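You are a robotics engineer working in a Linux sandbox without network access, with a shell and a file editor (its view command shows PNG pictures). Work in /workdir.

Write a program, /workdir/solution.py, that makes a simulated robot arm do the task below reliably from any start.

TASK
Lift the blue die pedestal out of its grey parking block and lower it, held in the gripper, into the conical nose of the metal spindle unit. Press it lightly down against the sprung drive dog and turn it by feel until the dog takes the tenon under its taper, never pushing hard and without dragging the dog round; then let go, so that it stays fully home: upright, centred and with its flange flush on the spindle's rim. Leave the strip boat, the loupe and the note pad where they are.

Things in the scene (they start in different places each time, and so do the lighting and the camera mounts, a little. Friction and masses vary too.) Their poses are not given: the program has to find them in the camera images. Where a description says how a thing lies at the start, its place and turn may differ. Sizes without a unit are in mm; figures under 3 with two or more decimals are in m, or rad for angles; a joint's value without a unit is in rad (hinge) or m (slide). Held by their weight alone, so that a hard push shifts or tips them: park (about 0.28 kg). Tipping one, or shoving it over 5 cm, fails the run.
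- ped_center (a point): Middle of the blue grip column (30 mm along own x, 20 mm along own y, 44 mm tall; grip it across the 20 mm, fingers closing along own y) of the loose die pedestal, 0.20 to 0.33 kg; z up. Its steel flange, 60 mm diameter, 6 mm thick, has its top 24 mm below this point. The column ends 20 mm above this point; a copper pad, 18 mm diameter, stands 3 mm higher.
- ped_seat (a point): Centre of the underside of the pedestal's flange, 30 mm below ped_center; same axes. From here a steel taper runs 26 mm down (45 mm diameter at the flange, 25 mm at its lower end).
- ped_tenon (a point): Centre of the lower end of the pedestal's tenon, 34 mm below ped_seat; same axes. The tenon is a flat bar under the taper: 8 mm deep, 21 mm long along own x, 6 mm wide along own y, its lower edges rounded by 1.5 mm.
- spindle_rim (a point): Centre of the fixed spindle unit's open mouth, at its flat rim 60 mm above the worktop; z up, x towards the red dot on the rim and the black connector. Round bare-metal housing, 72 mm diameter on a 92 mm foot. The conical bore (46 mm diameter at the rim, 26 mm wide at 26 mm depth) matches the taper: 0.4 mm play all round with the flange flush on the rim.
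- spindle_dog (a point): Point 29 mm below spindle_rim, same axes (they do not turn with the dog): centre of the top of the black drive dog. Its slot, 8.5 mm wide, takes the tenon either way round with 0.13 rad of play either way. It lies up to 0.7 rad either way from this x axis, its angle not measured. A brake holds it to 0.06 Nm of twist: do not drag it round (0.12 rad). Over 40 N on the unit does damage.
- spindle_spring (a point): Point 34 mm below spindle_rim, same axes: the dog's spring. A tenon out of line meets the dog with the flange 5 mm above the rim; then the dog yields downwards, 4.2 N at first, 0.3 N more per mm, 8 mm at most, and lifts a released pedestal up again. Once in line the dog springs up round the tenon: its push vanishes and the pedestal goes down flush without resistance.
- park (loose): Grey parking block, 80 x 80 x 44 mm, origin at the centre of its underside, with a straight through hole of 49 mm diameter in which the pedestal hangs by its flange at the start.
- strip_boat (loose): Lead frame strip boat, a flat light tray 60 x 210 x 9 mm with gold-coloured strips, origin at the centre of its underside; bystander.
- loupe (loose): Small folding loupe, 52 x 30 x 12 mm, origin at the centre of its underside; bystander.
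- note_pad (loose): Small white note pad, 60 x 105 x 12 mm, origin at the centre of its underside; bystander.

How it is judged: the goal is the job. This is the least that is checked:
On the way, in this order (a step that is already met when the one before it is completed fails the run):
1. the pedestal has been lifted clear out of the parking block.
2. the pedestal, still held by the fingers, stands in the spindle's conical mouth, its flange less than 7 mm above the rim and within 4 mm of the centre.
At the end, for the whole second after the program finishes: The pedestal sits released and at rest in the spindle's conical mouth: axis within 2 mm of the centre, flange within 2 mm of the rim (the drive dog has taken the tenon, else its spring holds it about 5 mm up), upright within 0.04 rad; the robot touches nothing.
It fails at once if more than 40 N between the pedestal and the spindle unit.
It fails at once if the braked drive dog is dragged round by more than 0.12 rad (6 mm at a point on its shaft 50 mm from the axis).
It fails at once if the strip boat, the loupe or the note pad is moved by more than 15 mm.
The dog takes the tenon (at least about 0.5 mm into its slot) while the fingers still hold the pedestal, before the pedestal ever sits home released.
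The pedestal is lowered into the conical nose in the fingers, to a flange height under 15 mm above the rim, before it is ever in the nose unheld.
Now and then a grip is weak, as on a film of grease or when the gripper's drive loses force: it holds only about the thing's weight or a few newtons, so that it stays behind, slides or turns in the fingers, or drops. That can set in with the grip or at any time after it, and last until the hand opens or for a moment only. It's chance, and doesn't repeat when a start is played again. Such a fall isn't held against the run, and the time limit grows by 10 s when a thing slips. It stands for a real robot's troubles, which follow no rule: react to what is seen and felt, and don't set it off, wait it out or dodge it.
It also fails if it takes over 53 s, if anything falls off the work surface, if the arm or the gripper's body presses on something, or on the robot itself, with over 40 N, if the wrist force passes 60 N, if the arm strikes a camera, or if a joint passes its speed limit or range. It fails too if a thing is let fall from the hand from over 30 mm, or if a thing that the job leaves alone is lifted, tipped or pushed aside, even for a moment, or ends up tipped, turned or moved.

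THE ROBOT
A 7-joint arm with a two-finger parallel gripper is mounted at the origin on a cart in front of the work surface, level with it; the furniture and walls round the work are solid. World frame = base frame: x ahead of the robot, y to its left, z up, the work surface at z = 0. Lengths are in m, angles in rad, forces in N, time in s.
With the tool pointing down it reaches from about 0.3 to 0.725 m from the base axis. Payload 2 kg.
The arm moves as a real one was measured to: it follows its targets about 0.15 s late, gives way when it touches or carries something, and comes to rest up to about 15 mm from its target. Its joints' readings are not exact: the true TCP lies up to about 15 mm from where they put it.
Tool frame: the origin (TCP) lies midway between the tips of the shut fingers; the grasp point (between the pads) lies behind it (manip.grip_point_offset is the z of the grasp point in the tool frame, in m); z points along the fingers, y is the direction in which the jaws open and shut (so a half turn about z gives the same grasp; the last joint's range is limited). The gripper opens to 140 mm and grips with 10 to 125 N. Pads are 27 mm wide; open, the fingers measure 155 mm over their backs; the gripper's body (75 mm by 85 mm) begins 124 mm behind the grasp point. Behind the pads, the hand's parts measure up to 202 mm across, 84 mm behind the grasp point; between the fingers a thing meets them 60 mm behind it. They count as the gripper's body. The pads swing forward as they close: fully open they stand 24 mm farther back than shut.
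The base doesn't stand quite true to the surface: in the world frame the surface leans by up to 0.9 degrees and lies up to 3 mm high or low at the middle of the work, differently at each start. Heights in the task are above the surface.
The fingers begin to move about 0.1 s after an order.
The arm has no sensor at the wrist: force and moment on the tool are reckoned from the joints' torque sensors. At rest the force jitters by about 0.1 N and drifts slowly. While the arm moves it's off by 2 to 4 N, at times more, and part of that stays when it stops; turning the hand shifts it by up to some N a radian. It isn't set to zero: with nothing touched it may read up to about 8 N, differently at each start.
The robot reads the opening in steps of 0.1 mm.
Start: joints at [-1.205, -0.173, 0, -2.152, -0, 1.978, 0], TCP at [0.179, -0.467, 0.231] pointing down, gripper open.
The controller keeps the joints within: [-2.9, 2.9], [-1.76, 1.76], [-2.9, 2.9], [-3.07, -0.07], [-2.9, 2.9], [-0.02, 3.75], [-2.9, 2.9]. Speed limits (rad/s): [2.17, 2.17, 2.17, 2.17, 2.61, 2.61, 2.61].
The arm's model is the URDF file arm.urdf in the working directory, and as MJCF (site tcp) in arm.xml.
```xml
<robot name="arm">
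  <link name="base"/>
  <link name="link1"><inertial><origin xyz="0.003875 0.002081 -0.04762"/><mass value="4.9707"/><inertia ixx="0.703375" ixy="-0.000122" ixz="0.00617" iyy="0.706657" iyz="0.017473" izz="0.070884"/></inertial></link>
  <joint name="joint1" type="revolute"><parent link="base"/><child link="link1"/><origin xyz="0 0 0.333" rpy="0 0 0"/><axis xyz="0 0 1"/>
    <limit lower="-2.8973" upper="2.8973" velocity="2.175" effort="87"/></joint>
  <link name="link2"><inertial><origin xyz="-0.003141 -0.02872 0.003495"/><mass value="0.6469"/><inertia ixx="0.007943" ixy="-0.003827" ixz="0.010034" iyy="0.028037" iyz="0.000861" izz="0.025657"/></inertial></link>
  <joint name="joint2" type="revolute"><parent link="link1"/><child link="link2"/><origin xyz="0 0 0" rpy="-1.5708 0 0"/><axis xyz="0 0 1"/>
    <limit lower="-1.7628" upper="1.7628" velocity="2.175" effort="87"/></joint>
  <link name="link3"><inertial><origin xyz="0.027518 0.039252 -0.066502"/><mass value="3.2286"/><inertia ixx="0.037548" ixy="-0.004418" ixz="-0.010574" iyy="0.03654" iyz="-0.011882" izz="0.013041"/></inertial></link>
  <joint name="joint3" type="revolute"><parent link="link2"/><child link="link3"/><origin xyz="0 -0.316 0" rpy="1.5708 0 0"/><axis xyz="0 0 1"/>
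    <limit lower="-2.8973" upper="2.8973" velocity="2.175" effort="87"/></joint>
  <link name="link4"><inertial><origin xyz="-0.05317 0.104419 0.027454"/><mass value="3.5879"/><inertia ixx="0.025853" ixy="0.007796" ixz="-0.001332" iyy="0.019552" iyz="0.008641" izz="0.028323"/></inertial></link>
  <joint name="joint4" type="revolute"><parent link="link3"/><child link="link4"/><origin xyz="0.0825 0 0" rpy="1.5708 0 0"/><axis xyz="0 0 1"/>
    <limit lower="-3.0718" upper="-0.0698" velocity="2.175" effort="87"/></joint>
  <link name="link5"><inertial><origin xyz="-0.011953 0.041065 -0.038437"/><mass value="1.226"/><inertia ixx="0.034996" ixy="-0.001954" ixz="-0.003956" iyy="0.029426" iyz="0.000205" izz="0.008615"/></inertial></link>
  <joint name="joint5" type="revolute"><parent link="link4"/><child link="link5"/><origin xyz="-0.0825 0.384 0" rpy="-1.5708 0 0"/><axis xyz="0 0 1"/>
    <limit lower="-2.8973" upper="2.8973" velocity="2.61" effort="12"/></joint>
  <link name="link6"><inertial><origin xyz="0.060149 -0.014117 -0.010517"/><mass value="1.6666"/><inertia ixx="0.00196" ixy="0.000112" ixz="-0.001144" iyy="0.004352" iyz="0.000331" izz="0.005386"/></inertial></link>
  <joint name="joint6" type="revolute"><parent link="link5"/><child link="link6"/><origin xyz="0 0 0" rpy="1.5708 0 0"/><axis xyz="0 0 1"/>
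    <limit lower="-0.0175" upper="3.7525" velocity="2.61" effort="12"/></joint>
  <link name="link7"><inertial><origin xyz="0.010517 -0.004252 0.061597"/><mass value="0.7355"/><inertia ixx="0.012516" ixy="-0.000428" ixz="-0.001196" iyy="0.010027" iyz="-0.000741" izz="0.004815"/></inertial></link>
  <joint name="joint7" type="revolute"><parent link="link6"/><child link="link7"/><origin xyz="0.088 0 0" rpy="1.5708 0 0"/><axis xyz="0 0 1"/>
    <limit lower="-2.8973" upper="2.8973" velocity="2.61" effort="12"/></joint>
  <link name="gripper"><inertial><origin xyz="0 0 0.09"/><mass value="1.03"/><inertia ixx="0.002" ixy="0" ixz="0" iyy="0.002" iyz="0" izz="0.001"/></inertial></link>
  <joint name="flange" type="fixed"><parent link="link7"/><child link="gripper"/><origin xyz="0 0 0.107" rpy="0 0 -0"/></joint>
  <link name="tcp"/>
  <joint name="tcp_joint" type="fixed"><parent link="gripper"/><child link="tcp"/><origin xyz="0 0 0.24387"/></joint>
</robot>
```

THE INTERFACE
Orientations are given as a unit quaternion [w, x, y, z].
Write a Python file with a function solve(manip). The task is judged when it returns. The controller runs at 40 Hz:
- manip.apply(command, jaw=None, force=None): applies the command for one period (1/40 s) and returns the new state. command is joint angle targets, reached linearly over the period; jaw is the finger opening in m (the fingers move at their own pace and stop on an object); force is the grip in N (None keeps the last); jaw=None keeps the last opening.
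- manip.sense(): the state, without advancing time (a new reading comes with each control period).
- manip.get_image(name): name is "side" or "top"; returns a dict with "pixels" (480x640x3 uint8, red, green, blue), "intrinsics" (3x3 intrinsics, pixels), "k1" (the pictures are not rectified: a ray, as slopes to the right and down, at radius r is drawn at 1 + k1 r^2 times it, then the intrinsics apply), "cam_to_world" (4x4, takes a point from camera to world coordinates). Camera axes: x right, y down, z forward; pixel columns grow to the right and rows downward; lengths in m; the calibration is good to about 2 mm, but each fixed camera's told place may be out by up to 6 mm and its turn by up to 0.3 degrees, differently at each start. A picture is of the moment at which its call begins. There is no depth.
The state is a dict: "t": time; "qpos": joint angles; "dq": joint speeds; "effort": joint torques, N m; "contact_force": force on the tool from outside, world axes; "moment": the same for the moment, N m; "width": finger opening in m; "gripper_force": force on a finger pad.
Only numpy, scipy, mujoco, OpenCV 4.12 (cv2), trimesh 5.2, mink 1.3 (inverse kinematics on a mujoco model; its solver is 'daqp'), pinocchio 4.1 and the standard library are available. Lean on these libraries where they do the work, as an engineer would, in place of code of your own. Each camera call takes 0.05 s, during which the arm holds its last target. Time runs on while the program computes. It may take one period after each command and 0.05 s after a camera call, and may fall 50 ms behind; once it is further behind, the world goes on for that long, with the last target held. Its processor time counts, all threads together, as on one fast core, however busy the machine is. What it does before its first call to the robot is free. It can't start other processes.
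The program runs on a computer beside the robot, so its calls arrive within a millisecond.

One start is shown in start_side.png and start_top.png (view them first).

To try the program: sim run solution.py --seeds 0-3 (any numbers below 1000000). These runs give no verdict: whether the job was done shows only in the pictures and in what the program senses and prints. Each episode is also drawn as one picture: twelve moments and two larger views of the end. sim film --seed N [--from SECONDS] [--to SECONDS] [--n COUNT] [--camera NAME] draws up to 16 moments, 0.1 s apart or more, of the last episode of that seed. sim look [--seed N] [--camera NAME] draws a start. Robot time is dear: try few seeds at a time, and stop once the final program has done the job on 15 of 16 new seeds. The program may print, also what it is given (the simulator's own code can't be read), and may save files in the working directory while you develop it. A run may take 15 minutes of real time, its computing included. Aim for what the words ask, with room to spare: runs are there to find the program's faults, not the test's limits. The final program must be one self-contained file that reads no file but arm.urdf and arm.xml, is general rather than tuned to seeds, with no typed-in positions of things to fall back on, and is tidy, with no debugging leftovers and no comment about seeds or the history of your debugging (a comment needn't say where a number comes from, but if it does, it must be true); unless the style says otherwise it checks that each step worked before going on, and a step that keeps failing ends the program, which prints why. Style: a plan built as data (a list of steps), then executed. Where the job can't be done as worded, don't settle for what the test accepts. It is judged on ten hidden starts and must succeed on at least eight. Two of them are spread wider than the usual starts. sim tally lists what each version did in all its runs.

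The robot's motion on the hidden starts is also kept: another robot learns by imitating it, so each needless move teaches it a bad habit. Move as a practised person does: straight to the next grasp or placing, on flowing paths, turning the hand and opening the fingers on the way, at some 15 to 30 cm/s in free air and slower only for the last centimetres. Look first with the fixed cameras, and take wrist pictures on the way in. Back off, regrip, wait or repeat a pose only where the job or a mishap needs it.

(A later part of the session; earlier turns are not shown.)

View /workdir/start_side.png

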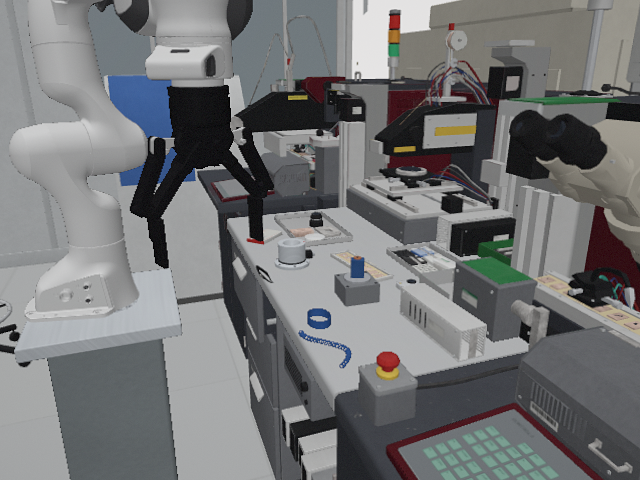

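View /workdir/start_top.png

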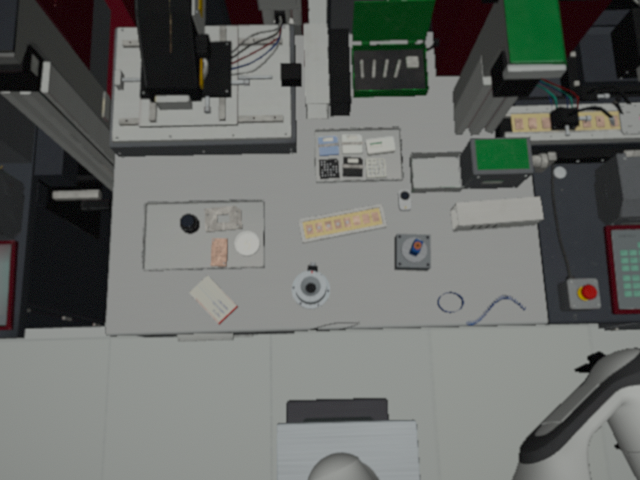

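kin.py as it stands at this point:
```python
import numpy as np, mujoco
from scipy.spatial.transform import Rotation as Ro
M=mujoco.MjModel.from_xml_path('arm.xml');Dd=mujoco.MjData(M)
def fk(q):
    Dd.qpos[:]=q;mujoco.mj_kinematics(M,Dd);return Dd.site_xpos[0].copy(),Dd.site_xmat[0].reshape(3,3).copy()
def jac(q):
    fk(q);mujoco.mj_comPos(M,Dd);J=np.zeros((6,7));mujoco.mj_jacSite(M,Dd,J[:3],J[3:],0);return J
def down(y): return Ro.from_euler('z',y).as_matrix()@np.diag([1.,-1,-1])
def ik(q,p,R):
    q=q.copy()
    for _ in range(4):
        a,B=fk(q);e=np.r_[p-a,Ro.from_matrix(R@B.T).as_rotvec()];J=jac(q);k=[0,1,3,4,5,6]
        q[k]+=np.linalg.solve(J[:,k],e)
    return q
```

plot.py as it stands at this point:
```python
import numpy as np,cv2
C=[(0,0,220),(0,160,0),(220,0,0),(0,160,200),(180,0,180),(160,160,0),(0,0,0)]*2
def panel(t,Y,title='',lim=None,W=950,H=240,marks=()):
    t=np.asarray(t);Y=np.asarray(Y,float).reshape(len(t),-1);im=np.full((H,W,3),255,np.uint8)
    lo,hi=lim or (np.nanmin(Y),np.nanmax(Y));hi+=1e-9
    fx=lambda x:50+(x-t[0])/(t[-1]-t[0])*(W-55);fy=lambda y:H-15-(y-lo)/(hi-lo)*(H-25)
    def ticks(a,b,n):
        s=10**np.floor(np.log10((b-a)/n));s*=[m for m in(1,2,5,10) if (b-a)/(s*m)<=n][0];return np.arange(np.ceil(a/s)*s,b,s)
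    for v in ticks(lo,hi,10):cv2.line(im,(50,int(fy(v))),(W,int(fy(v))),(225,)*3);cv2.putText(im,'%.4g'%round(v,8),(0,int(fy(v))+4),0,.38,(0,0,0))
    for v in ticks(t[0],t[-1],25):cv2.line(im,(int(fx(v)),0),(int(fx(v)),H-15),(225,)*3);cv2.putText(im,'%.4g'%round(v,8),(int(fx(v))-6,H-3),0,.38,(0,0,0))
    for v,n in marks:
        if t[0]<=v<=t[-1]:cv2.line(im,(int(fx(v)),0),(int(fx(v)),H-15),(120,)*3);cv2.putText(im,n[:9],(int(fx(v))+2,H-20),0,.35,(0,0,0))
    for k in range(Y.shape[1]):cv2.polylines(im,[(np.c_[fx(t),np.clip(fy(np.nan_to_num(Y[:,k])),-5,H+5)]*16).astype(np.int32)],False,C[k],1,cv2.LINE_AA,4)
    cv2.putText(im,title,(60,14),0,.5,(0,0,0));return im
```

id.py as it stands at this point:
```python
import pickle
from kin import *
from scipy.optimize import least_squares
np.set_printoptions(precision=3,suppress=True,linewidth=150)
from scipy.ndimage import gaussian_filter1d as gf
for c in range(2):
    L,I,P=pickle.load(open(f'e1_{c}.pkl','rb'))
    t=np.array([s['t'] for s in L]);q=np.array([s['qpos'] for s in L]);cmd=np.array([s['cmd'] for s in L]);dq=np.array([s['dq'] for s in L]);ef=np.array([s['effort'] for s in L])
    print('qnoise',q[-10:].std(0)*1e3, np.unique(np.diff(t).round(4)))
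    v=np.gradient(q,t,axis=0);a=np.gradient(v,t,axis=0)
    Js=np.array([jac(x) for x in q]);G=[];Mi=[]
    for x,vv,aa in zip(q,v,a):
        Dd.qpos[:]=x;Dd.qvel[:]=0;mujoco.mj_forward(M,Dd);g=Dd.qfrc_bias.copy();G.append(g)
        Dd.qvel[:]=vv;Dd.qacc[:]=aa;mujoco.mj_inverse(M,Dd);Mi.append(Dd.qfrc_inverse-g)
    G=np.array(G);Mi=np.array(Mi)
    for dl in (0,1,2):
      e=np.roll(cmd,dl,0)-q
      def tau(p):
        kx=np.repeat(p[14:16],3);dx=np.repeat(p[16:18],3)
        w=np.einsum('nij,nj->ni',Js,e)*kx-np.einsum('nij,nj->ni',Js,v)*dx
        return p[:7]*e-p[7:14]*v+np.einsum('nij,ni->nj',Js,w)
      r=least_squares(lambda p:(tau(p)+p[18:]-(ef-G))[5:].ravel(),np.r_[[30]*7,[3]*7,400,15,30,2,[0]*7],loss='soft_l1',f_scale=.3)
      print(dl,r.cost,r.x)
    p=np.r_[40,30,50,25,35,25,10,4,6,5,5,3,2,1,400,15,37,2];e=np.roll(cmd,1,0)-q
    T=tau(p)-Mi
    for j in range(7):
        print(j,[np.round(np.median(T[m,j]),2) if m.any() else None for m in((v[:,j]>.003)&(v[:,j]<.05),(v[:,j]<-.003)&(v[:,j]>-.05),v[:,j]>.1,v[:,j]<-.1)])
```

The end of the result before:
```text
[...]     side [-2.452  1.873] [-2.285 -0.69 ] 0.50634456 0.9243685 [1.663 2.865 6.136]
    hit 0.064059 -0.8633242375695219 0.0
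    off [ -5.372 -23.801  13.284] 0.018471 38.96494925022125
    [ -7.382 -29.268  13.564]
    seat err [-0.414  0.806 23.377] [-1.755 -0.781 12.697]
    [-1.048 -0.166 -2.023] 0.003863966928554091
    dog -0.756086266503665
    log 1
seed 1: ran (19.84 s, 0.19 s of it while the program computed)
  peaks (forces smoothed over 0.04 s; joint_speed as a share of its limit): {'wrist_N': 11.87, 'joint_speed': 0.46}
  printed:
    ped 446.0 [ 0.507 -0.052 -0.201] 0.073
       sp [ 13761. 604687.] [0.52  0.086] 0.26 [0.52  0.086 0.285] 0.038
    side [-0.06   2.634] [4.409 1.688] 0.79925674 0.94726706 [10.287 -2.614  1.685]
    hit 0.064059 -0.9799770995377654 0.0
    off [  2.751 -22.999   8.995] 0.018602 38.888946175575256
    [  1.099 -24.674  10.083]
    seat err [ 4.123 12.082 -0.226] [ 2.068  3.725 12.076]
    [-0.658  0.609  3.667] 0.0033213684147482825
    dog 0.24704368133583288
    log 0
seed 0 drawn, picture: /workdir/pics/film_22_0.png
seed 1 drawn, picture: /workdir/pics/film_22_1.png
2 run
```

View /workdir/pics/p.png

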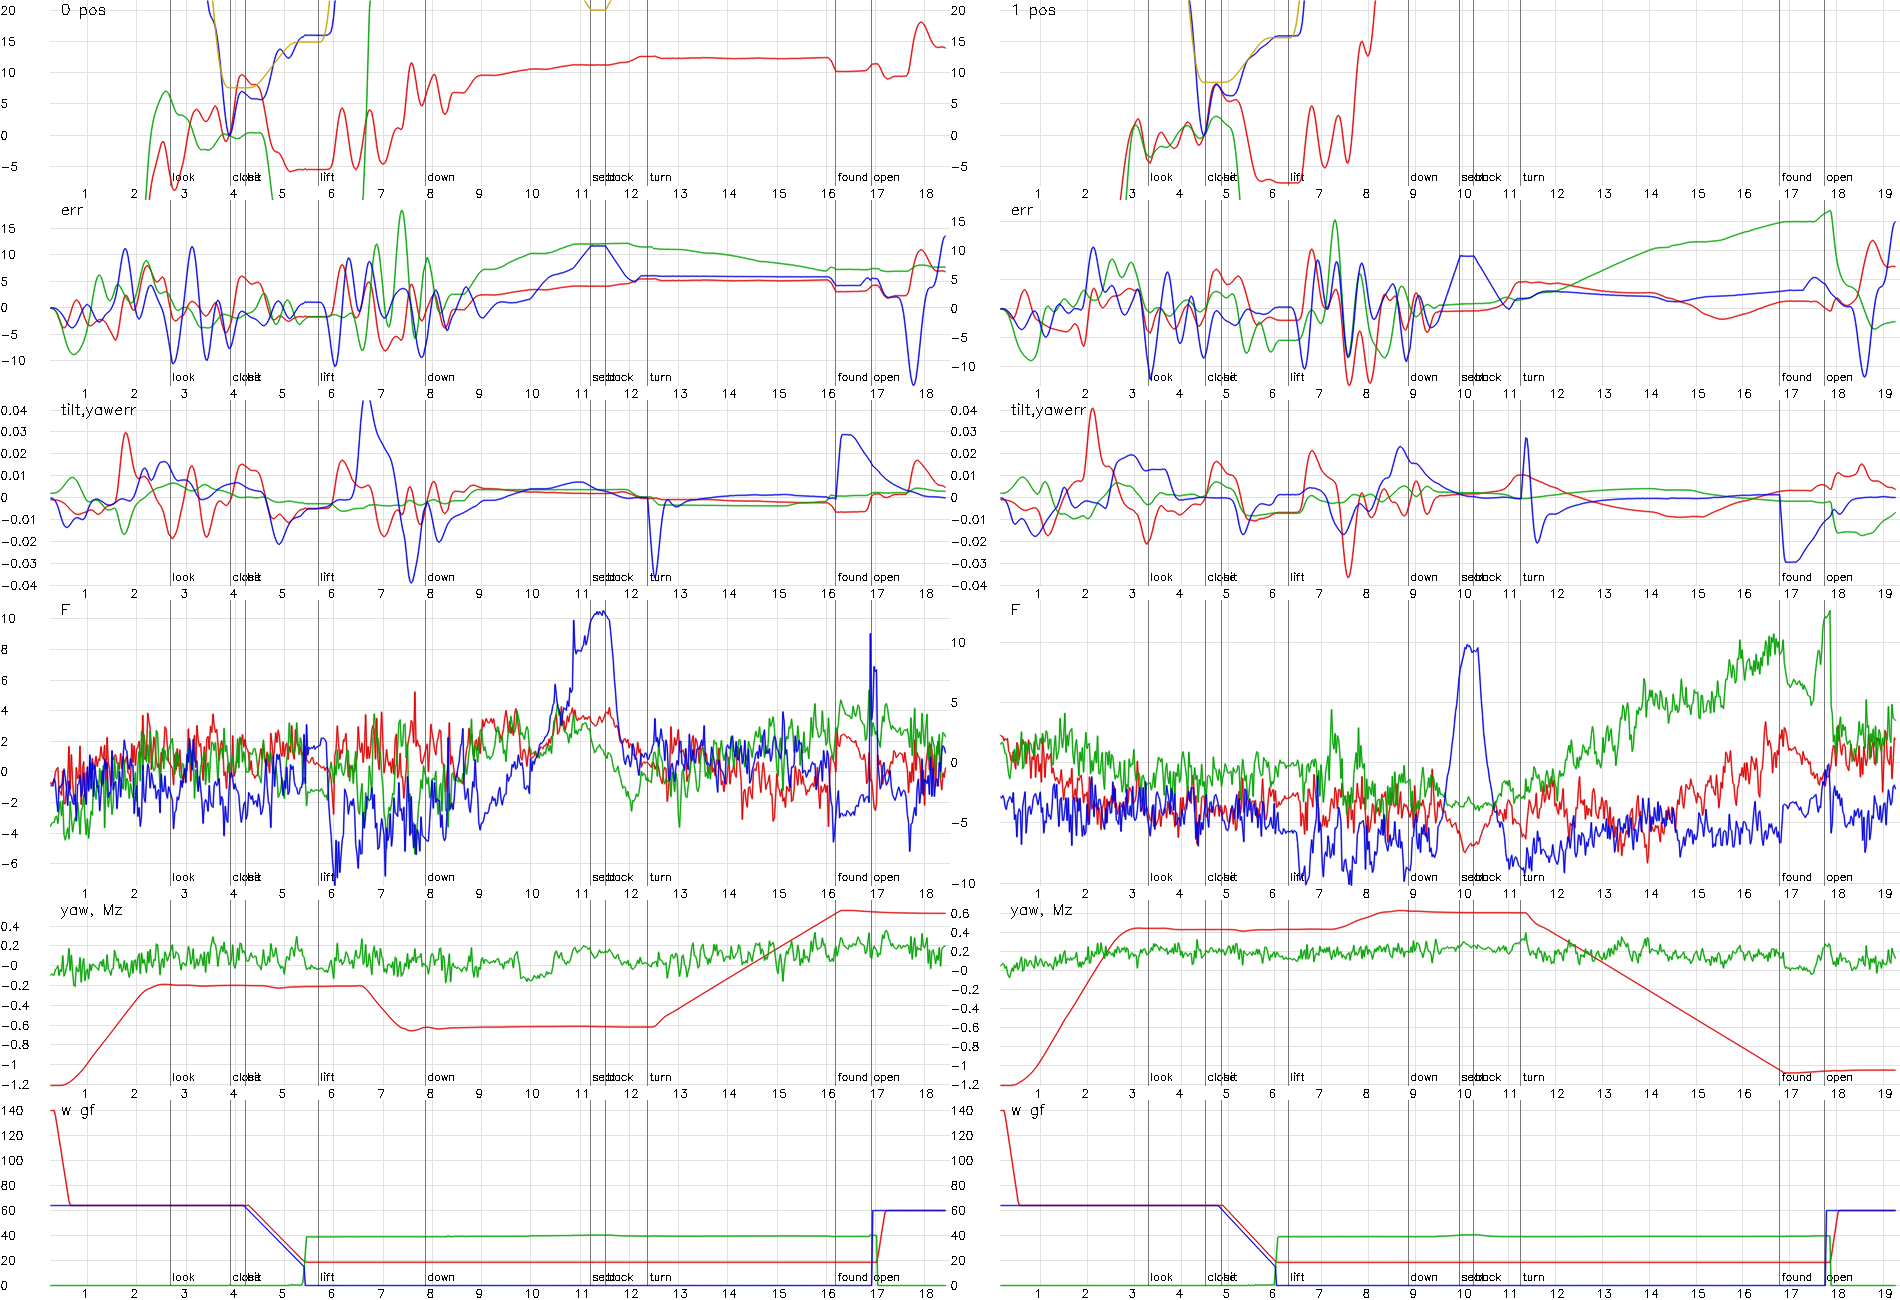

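```bash
cd /workdir; cat > id2.py <<'E'
import pickle
from kin import *
from scipy.optimize import least_squares
from scipy.interpolate import CubicSpline
np.set_printoptions(precision=3,suppress=True,linewidth=170)
S=[]
for f,T,mp in (('e1_0.pkl',30,0),('e1_1.pkl',30,0),('logs/0.pkl',8.4,5.9),('logs/1.pkl',9.2,6.5)):
    L=[s for s in pickle.load(open(f,'rb'))[0] if s['t']<T]
    t=np.array([s['t'] for s in L]);q=np.array([s['qpos'] for s in L]);cmd=np.array([s['cmd'] for s in L])
    v=np.gradient(q,t,axis=0);a=np.gradient(v,t,axis=0);Js=np.array([jac(x) for x in q]);Mi=[]
    for tt,x,vv,aa,J in zip(t,q,v,a,Js):
        Dd.qpos[:]=x;Dd.qvel[:]=0;mujoco.mj_forward(M,Dd);g=Dd.qfrc_bias.copy()
        Dd.qvel[:]=vv;Dd.qacc[:]=aa;mujoco.mj_inverse(M,Dd);Mi.append(Dd.qfrc_inverse-g+(J[2]*.26*9.81 if mp and tt>mp else 0))
    ok=np.convolve(np.r_[0,np.diff(t)>.03],np.ones(7),'same')==0
    S.append((t,q,cmd,v,np.array(Mi),Js,ok))
def res(p):
    out=[]
    for t,q,cmd,v,Mi,Js,ok in S:
        e=np.stack([np.interp(t-p[18],t,cmd[:,j]) for j in range(7)],1)-q
        w=np.einsum('nij,nj->ni',Js,e)*np.repeat(p[14:16],3)-np.einsum('nij,nj->ni',Js,v)*np.repeat(p[16:18],3)
        r=p[:7]*e-p[7:14]*v+np.einsum('nij,ni->nj',Js,w)-Mi-p[19:26]*np.sign(v)-p[26:33]-p[33:40]*np.tanh(v/.1)
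        out.append((r*(np.abs(v)>.004))[ok])
    return np.vstack(out)
p0=np.r_[40,30,50,25,35,25,10,4,6,5,5,3,2,1,400,15,37,2,.01,[.5]*7,[0]*14]
for name,free in (('droid',np.r_[18:40]),('dampfree',np.r_[7:14,18:40]),('all',np.r_[0:6,7:40])):
    def f(x):
        p=p0.copy();p[free]=x;return np.r_[res(p).ravel(),(x-p0[free])/np.maximum(p0[free],1)*.5]
    r=least_squares(f,p0[free],loss='soft_l1',f_scale=.3,x_scale=np.maximum(p0[free],.1));p=p0.copy();p[free]=r.x
    R=res(p);print(name,r.cost,np.sqrt((R**2).sum(0)/(R!=0).sum(0)));print(p[:7],p[7:14],p[14:19],p[19:26],p[26:33],p[33:],sep='\n')
E
python3 id2.py
```

```text
droid 473.3972959138898 [0.643 0.635 0.865 1.174 0.3   0.418 0.166]
[40. 30. 50. 25. 35. 25. 10.]
[4. 6. 5. 5. 3. 2. 1.]
[400.     15.     37.      2.      0.045]
[0.396 0.462 0.613 0.998 1.009 1.604 0.457]
[ 0.221 -0.808 -0.49   1.101  0.035 -0.143  0.032]
[ 0.258 -0.867 -1.944 -0.442  0.098  0.239  0.225]
dampfree 441.0256226465103 [0.632 0.619 0.696 1.154 0.276 0.396 0.175]
[40. 30. 50. 25. 35. 25. 10.]
[  5.373   4.773 -17.875   8.774   3.183   4.162   1.648]
[400.     15.     37.      2.      0.038]
[0.493 0.411 0.587 1.126 1.072 1.672 0.522]
[ 0.188 -0.806 -0.373  1.163  0.11  -0.127 -0.005]
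[-0.116 -0.354  1.162 -1.573  0.213 -0.258 -0.066]
all 222.50182914520045 [0.518 0.335 0.501 0.576 0.418 0.275 0.069]
[ 62.875  61.165  75.204  -8.319 101.305  31.248  10.   ]
[ 9.683  8.473 -4.274  3.175  3.235  3.458  1.124]
[311.578   2.571  12.317   0.699   0.04 ]
[0.817 0.657 0.661 0.631 2.361 1.472 0.27 ]
[ 0.128 -0.685 -0.236  0.642  0.145 -0.231  0.04 ]
[ 0.307  0.208  0.902 -0.67   0.261  0.132 -0.011]
```

```bash
cd /workdir; cat > e2.py <<'E'
import numpy as np, pickle
exec(open('kin.py').read())
def solve(manip):
    L=[];q0=manip.sense()['qpos'].copy();q1=ik(ik(np.array([0,0,0,-2.1,0,2.1,0.]),np.array([.48,0,.24]),down(0)),np.array([.48,0,.24]),down(0))
    rg=np.random.default_rng(0);F=np.array([.12,.3,.6,1.1,1.8])[None]*rg.uniform(.75,1.3,(7,5));Ph=rg.uniform(0,6.3,(7,5))
    A=np.array([.07,.04,.022,.012,.007])[None]*np.array([1,.7,1,.8,1.6,1.6,2])[:,None]
    for i in range(40*36):
        t=i/40;u=min(1,t/3);u=u**3*(10-15*u+6*u*u);g=np.clip((t-3),0,1)*(1 if t<22 else .4 if t>23 else 1-.6*(t-22))
        c=q0+(q1-q0)*u+g*(A*np.sin(2*np.pi*F*t+Ph)).sum(1)
        L.append(dict(manip.apply(c,jaw=.06),cmd=c))
    pickle.dump((L,),open('e2.pkl','wb'))
E
sim run e2.py --seeds 2; sed -i "s/for f,T,mp in .*/for f,T,mp in (('e2.pkl',40,0),):/; s/np.r_\[0:6,7:40\]/np.r_[0:40]/; s/np.abs(v)>.004/np.abs(v)>.015/" id2.py; python3 id2.py
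```

```text
seed 2: ran (37.3 s)
  peaks (forces smoothed over 0.04 s; joint_speed as a share of its limit): {'wrist_N': 3.94, 'joint_speed': 0.35}
seed 2 drawn, picture: /workdir/pics/film_23_2.png
1 run
droid 512.9535317194468 [0.938 0.572 0.99  0.822 0.42  0.385 0.092]
[40. 30. 50. 25. 35. 25. 10.]
[4. 6. 5. 5. 3. 2. 1.]
[400.     15.     37.      2.      0.053]
[0.875 0.542 0.393 1.3   1.159 1.554 0.433]
[-0.03  -0.545 -0.139  0.408  0.048 -0.189  0.065]
[-1.01  -0.839 -0.814 -1.319  0.368  0.128  0.162]
dampfree 499.32273089785247 [0.938 0.564 0.991 0.805 0.408 0.363 0.08 ]
[40. 30. 50. 25. 35. 25. 10.]
[ 2.203 -2.606 -1.487  1.238  3.428  2.488  1.164]
[400.     15.     37.      2.      0.055]
[0.662 0.332 0.101 1.162 1.204 1.613 0.461]
[ 0.035 -0.559 -0.116  0.419  0.049 -0.191  0.066]
[-0.352  0.649  0.679 -0.631  0.202 -0.093  0.077]
all 404.4333509917613 [0.887 0.544 0.949 0.626 0.223 0.187 0.056]
[61.114 69.025 61.022 33.79   4.36   1.544  0.381]
[8.821 5.991 1.7   7.897 1.526 1.451 0.242]
[241.257   6.432  17.241   0.656   0.039]
[0.722 0.808 0.103 0.901 0.429 0.713 0.086]
[ 0.083 -0.521 -0.089  0.313  0.035  0.013  0.017]
[-0.454  0.192  0.969 -0.692  0.034 -0.091  0.085]
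```

```bash
cd /workdir; cat > id3.py <<'E'
import pickle
from kin import *;from plot import *
np.set_printoptions(precision=2,suppress=True,linewidth=170)
L=[s for s in pickle.load(open('e2.pkl','rb'))[0] if s['t']>3]
t=np.array([s['t'] for s in L]);q=np.array([s['qpos'] for s in L]);cmd=np.array([s['cmd'] for s in L]);ef=np.array([s['effort'] for s in L]);dq=np.array([s['dq'] for s in L])
v=np.gradient(q,t,axis=0);a=np.zeros_like(q);a[1:-1]=np.diff(q,2,axis=0)/.025**2;Mi=[];G=[]
for x,vv,aa in zip(q,v,a):
    Dd.qpos[:]=x;Dd.qvel[:]=0;mujoco.mj_forward(M,Dd);g=Dd.qfrc_bias.copy();G.append(g)
    Dd.qvel[:]=vv;Dd.qacc[:]=aa;mujoco.mj_inverse(M,Dd);Mi.append(Dd.qfrc_inverse-g)
Mi=np.array(Mi);y=ef-G
for dl in (0,.0125,.025,.04,.055):
    e=np.stack([np.interp(t-dl,t,cmd[:,j]) for j in range(7)],1)-q;A=np.c_[e,v,t*0+1]
    X=np.linalg.lstsq(A[5:-5],y[5:-5],rcond=None)[0];print(dl,(A@X-y)[5:-5].std(0))
    if dl==.025:print(X.T)
for j in range(7):
    A=np.c_[Mi[:,j],np.tanh(v[:,j]/.01),v[:,j],t*0+1];x=np.linalg.lstsq(A,y[:,j],rcond=None)[0];print(j,x,(A@x-y[:,j]).std())
J=jac(q.mean(0));print(np.diag([40,30,50,25,35,25,10])+J.T@np.diag([400]*3+[15]*3)@J)
m=t<12
cv2.imwrite('pics/p.png',np.vstack([np.hstack([panel(t[m],np.c_[cmd[m,j],q[m,j]],H=180),panel(t[m],np.c_[y[m,j],Mi[m,j],np.sign(v[m,j])],H=180)]) for j in range(7)]))
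E
python3 id3.py
```

View /workdir/pics/p.png

```text
0 [0.86 0.76 0.91 0.71 0.34 0.35 0.21]
0.0125 [0.79 0.71 0.84 0.68 0.3  0.31 0.19]
0.025 [0.71 0.65 0.76 0.64 0.26 0.28 0.17]
[[134.3   -2.79 104.17   2.78   1.59  -2.12  -7.85 -10.32   1.66  -6.15   0.43   2.5    0.09   1.79  -0.36]
 [  1.74 144.08  -2.47 -77.06  -1.04 -10.14   0.6   -0.61 -11.97   0.47   4.59  -0.02   1.19  -0.36  -2.08]
 [103.98  -0.26 145.68  -0.71   1.33  -3.81  -6.33  -6.3    1.34 -10.64   0.72   2.46   0.53   1.57  -0.42]
 [ -2.95 -85.42   1.89 124.53  -0.82  26.41   0.3   -0.23   5.22  -0.05  -9.84   0.32  -1.86  -0.16   1.86]
 [  6.76  -4.74   7.85   4.95  35.94  -0.18   4.01   0.09   0.58  -0.16  -0.12  -3.55   0.28  -0.7   -0.26]
 [ -0.97 -12.59  -0.12  20.95   1.29  34.01  -1.23  -0.73   2.29   0.23  -0.88  -0.57  -3.19   0.24   0.34]
 [ -3.95   0.63  -7.16   0.46   4.25  -0.32  17.5    1.02  -0.27   1.57  -0.03  -0.7    0.16  -2.15  -0.06]]
0.04 [0.63 0.6  0.67 0.58 0.2  0.23 0.14]
0.055 [0.55 0.54 0.58 0.53 0.14 0.17 0.1 ]
0 [ 0.99  0.86  0.39 -0.23] 0.580202330275137
1 [ 0.96  1.22 -0.96 -2.79] 0.6265404364948575
2 [ 0.99  0.76  0.45 -0.39] 0.5659893903529816
3 [ 0.95  1.03 -0.67  2.44] 0.6112752668083842
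4 [ 0.79  0.85 -0.32 -0.24] 0.2927612536203153
5 [ 0.75  0.98 -0.28  0.18] 0.37638015983501544
6 [ 0.96  0.53 -0.17 -0.01] 0.18181005769476596
[[ 147.51   -0.07  100.22    0.18   50.08    0.4   -15.  ]
 [  -0.07  141.11   -0.15 -122.34    0.2   -45.34   -0.06]
 [ 100.22   -0.15  144.28    0.26   42.84    0.4   -14.59]
 [   0.18 -122.34    0.26  201.25   -0.3    90.94    0.06]
 [  50.08    0.2    42.84   -0.3    83.68   -0.      5.76]
 [   0.4   -45.34    0.4    90.94   -0.     92.34   -0.  ]
 [ -15.     -0.06  -14.59    0.06    5.76   -0.     25.  ]]
```

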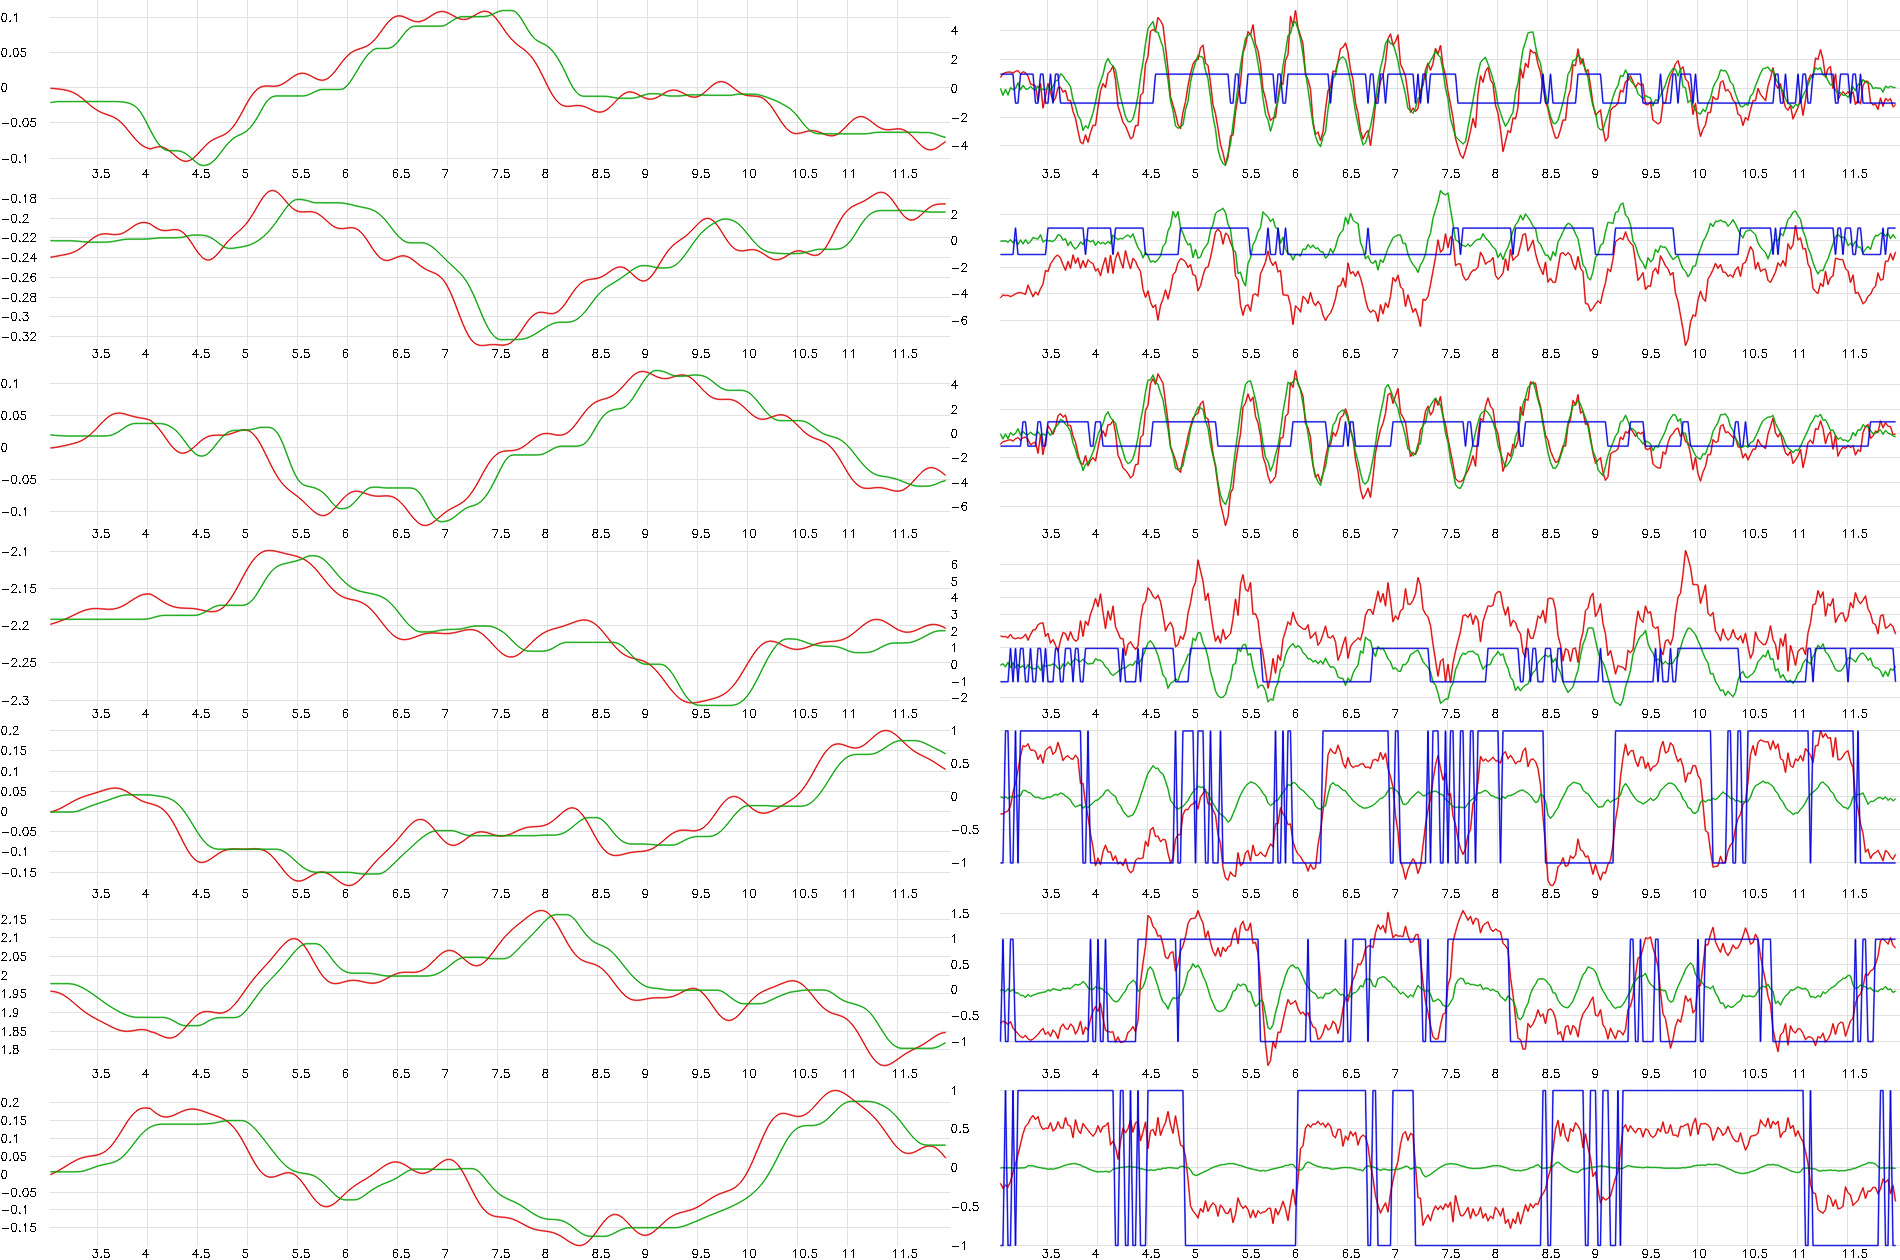

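```bash
cd /workdir; cat > id4.py <<'E'
exec(open('id3.py').read().split('for dl in')[0])
from scipy.optimize import least_squares
np.set_printoptions(precision=3)
Js=np.array([jac(x) for x in q]);Z=np.array([fk(x)[1][:,2] for x in q])
def tau(p,q=q,v=v):
    J=Js.copy();J[:,:3]+=np.cross(Js[:,3:].transpose(0,2,1),-p[19]*Z[:,None]).transpose(0,2,1)
    e=np.stack([np.interp(t-p[18],t,cmd[:,j]) for j in range(7)],1)-q
    w=np.einsum('nij,nj->ni',J,e)*np.repeat(p[14:16],3)-np.einsum('nij,nj->ni',J,v)*np.repeat(p[16:18],3)
    return p[:7]*e-p[7:14]*v+np.einsum('nij,ni->nj',J,w)
p0=np.r_[40,30,50,25,35,25,10,4,6,5,5,3,2,1,400,15,37,2,.06,.24]
w=np.array([1,1,1,1,3,3,4])
def f(p):r=(tau(p)-y)[8:-5];return ((r-r.mean(0))*w).ravel()
r=least_squares(f,p0,x_scale=p0);print(r.x,f(r.x).reshape(-1,7).std(0)/w)
for p in (r.x,np.r_[p0[:18],r.x[18:]]):
  T=tau(p)-Mi
  for j in range(7):
    m=np.abs(v[:,j])>.015;m[:8]=0;m[-3:]=0;A=np.c_[np.sign(v[:,j]),v[:,j],t*0+1][m];x=np.linalg.lstsq(A,T[m,j],rcond=None)[0];print(j,x,(A@x-T[m,j]).std())
cv2.imwrite('pics/p.png',np.vstack([panel(t[8:700],np.c_[T[8:700,j],np.clip(v[8:700,j]*50,-.5,.5)],H=180,W=1900) for j in range(7)]))
E
python3 id4.py
```

View /workdir/pics/p.png

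```text
[ 40.385  33.08   47.496  21.603  35.088  25.479  10.009   4.427   6.787   4.529   5.193   3.025   1.835   0.88  751.207  14.921  33.627   1.997   0.074   0.246] [0.471 0.502 0.502 0.488 0.085 0.112 0.084]
0 [0.789 0.863 0.086] 0.1545575333363755
1 [ 1.067  0.457 -1.116] 0.1976516026314006
2 [ 0.714  0.742 -0.022] 0.1691665003894538
3 [ 0.943 -0.041  0.991] 0.15547159734041233
4 [ 0.784 -0.003  0.029] 0.0554966873436704
5 [ 0.917 -0.047 -0.057] 0.07572266868403646
6 [ 0.498 -0.052  0.065] 0.0272280684629427
0 [ 0.356 -4.361  0.068] 0.8807510360870198
1 [ 0.705 -7.631 -0.603] 0.7682647540521701
2 [ 0.53  -7.104 -0.082] 0.8624525251839781
3 [ 0.559 -8.179  0.554] 0.5856576159328296
4 [ 0.8   -0.178  0.026] 0.1791050108254718
5 [ 0.817 -0.733 -0.141] 0.23471973527525308
6 [ 0.499 -0.166  0.065] 0.02677830104465928
```

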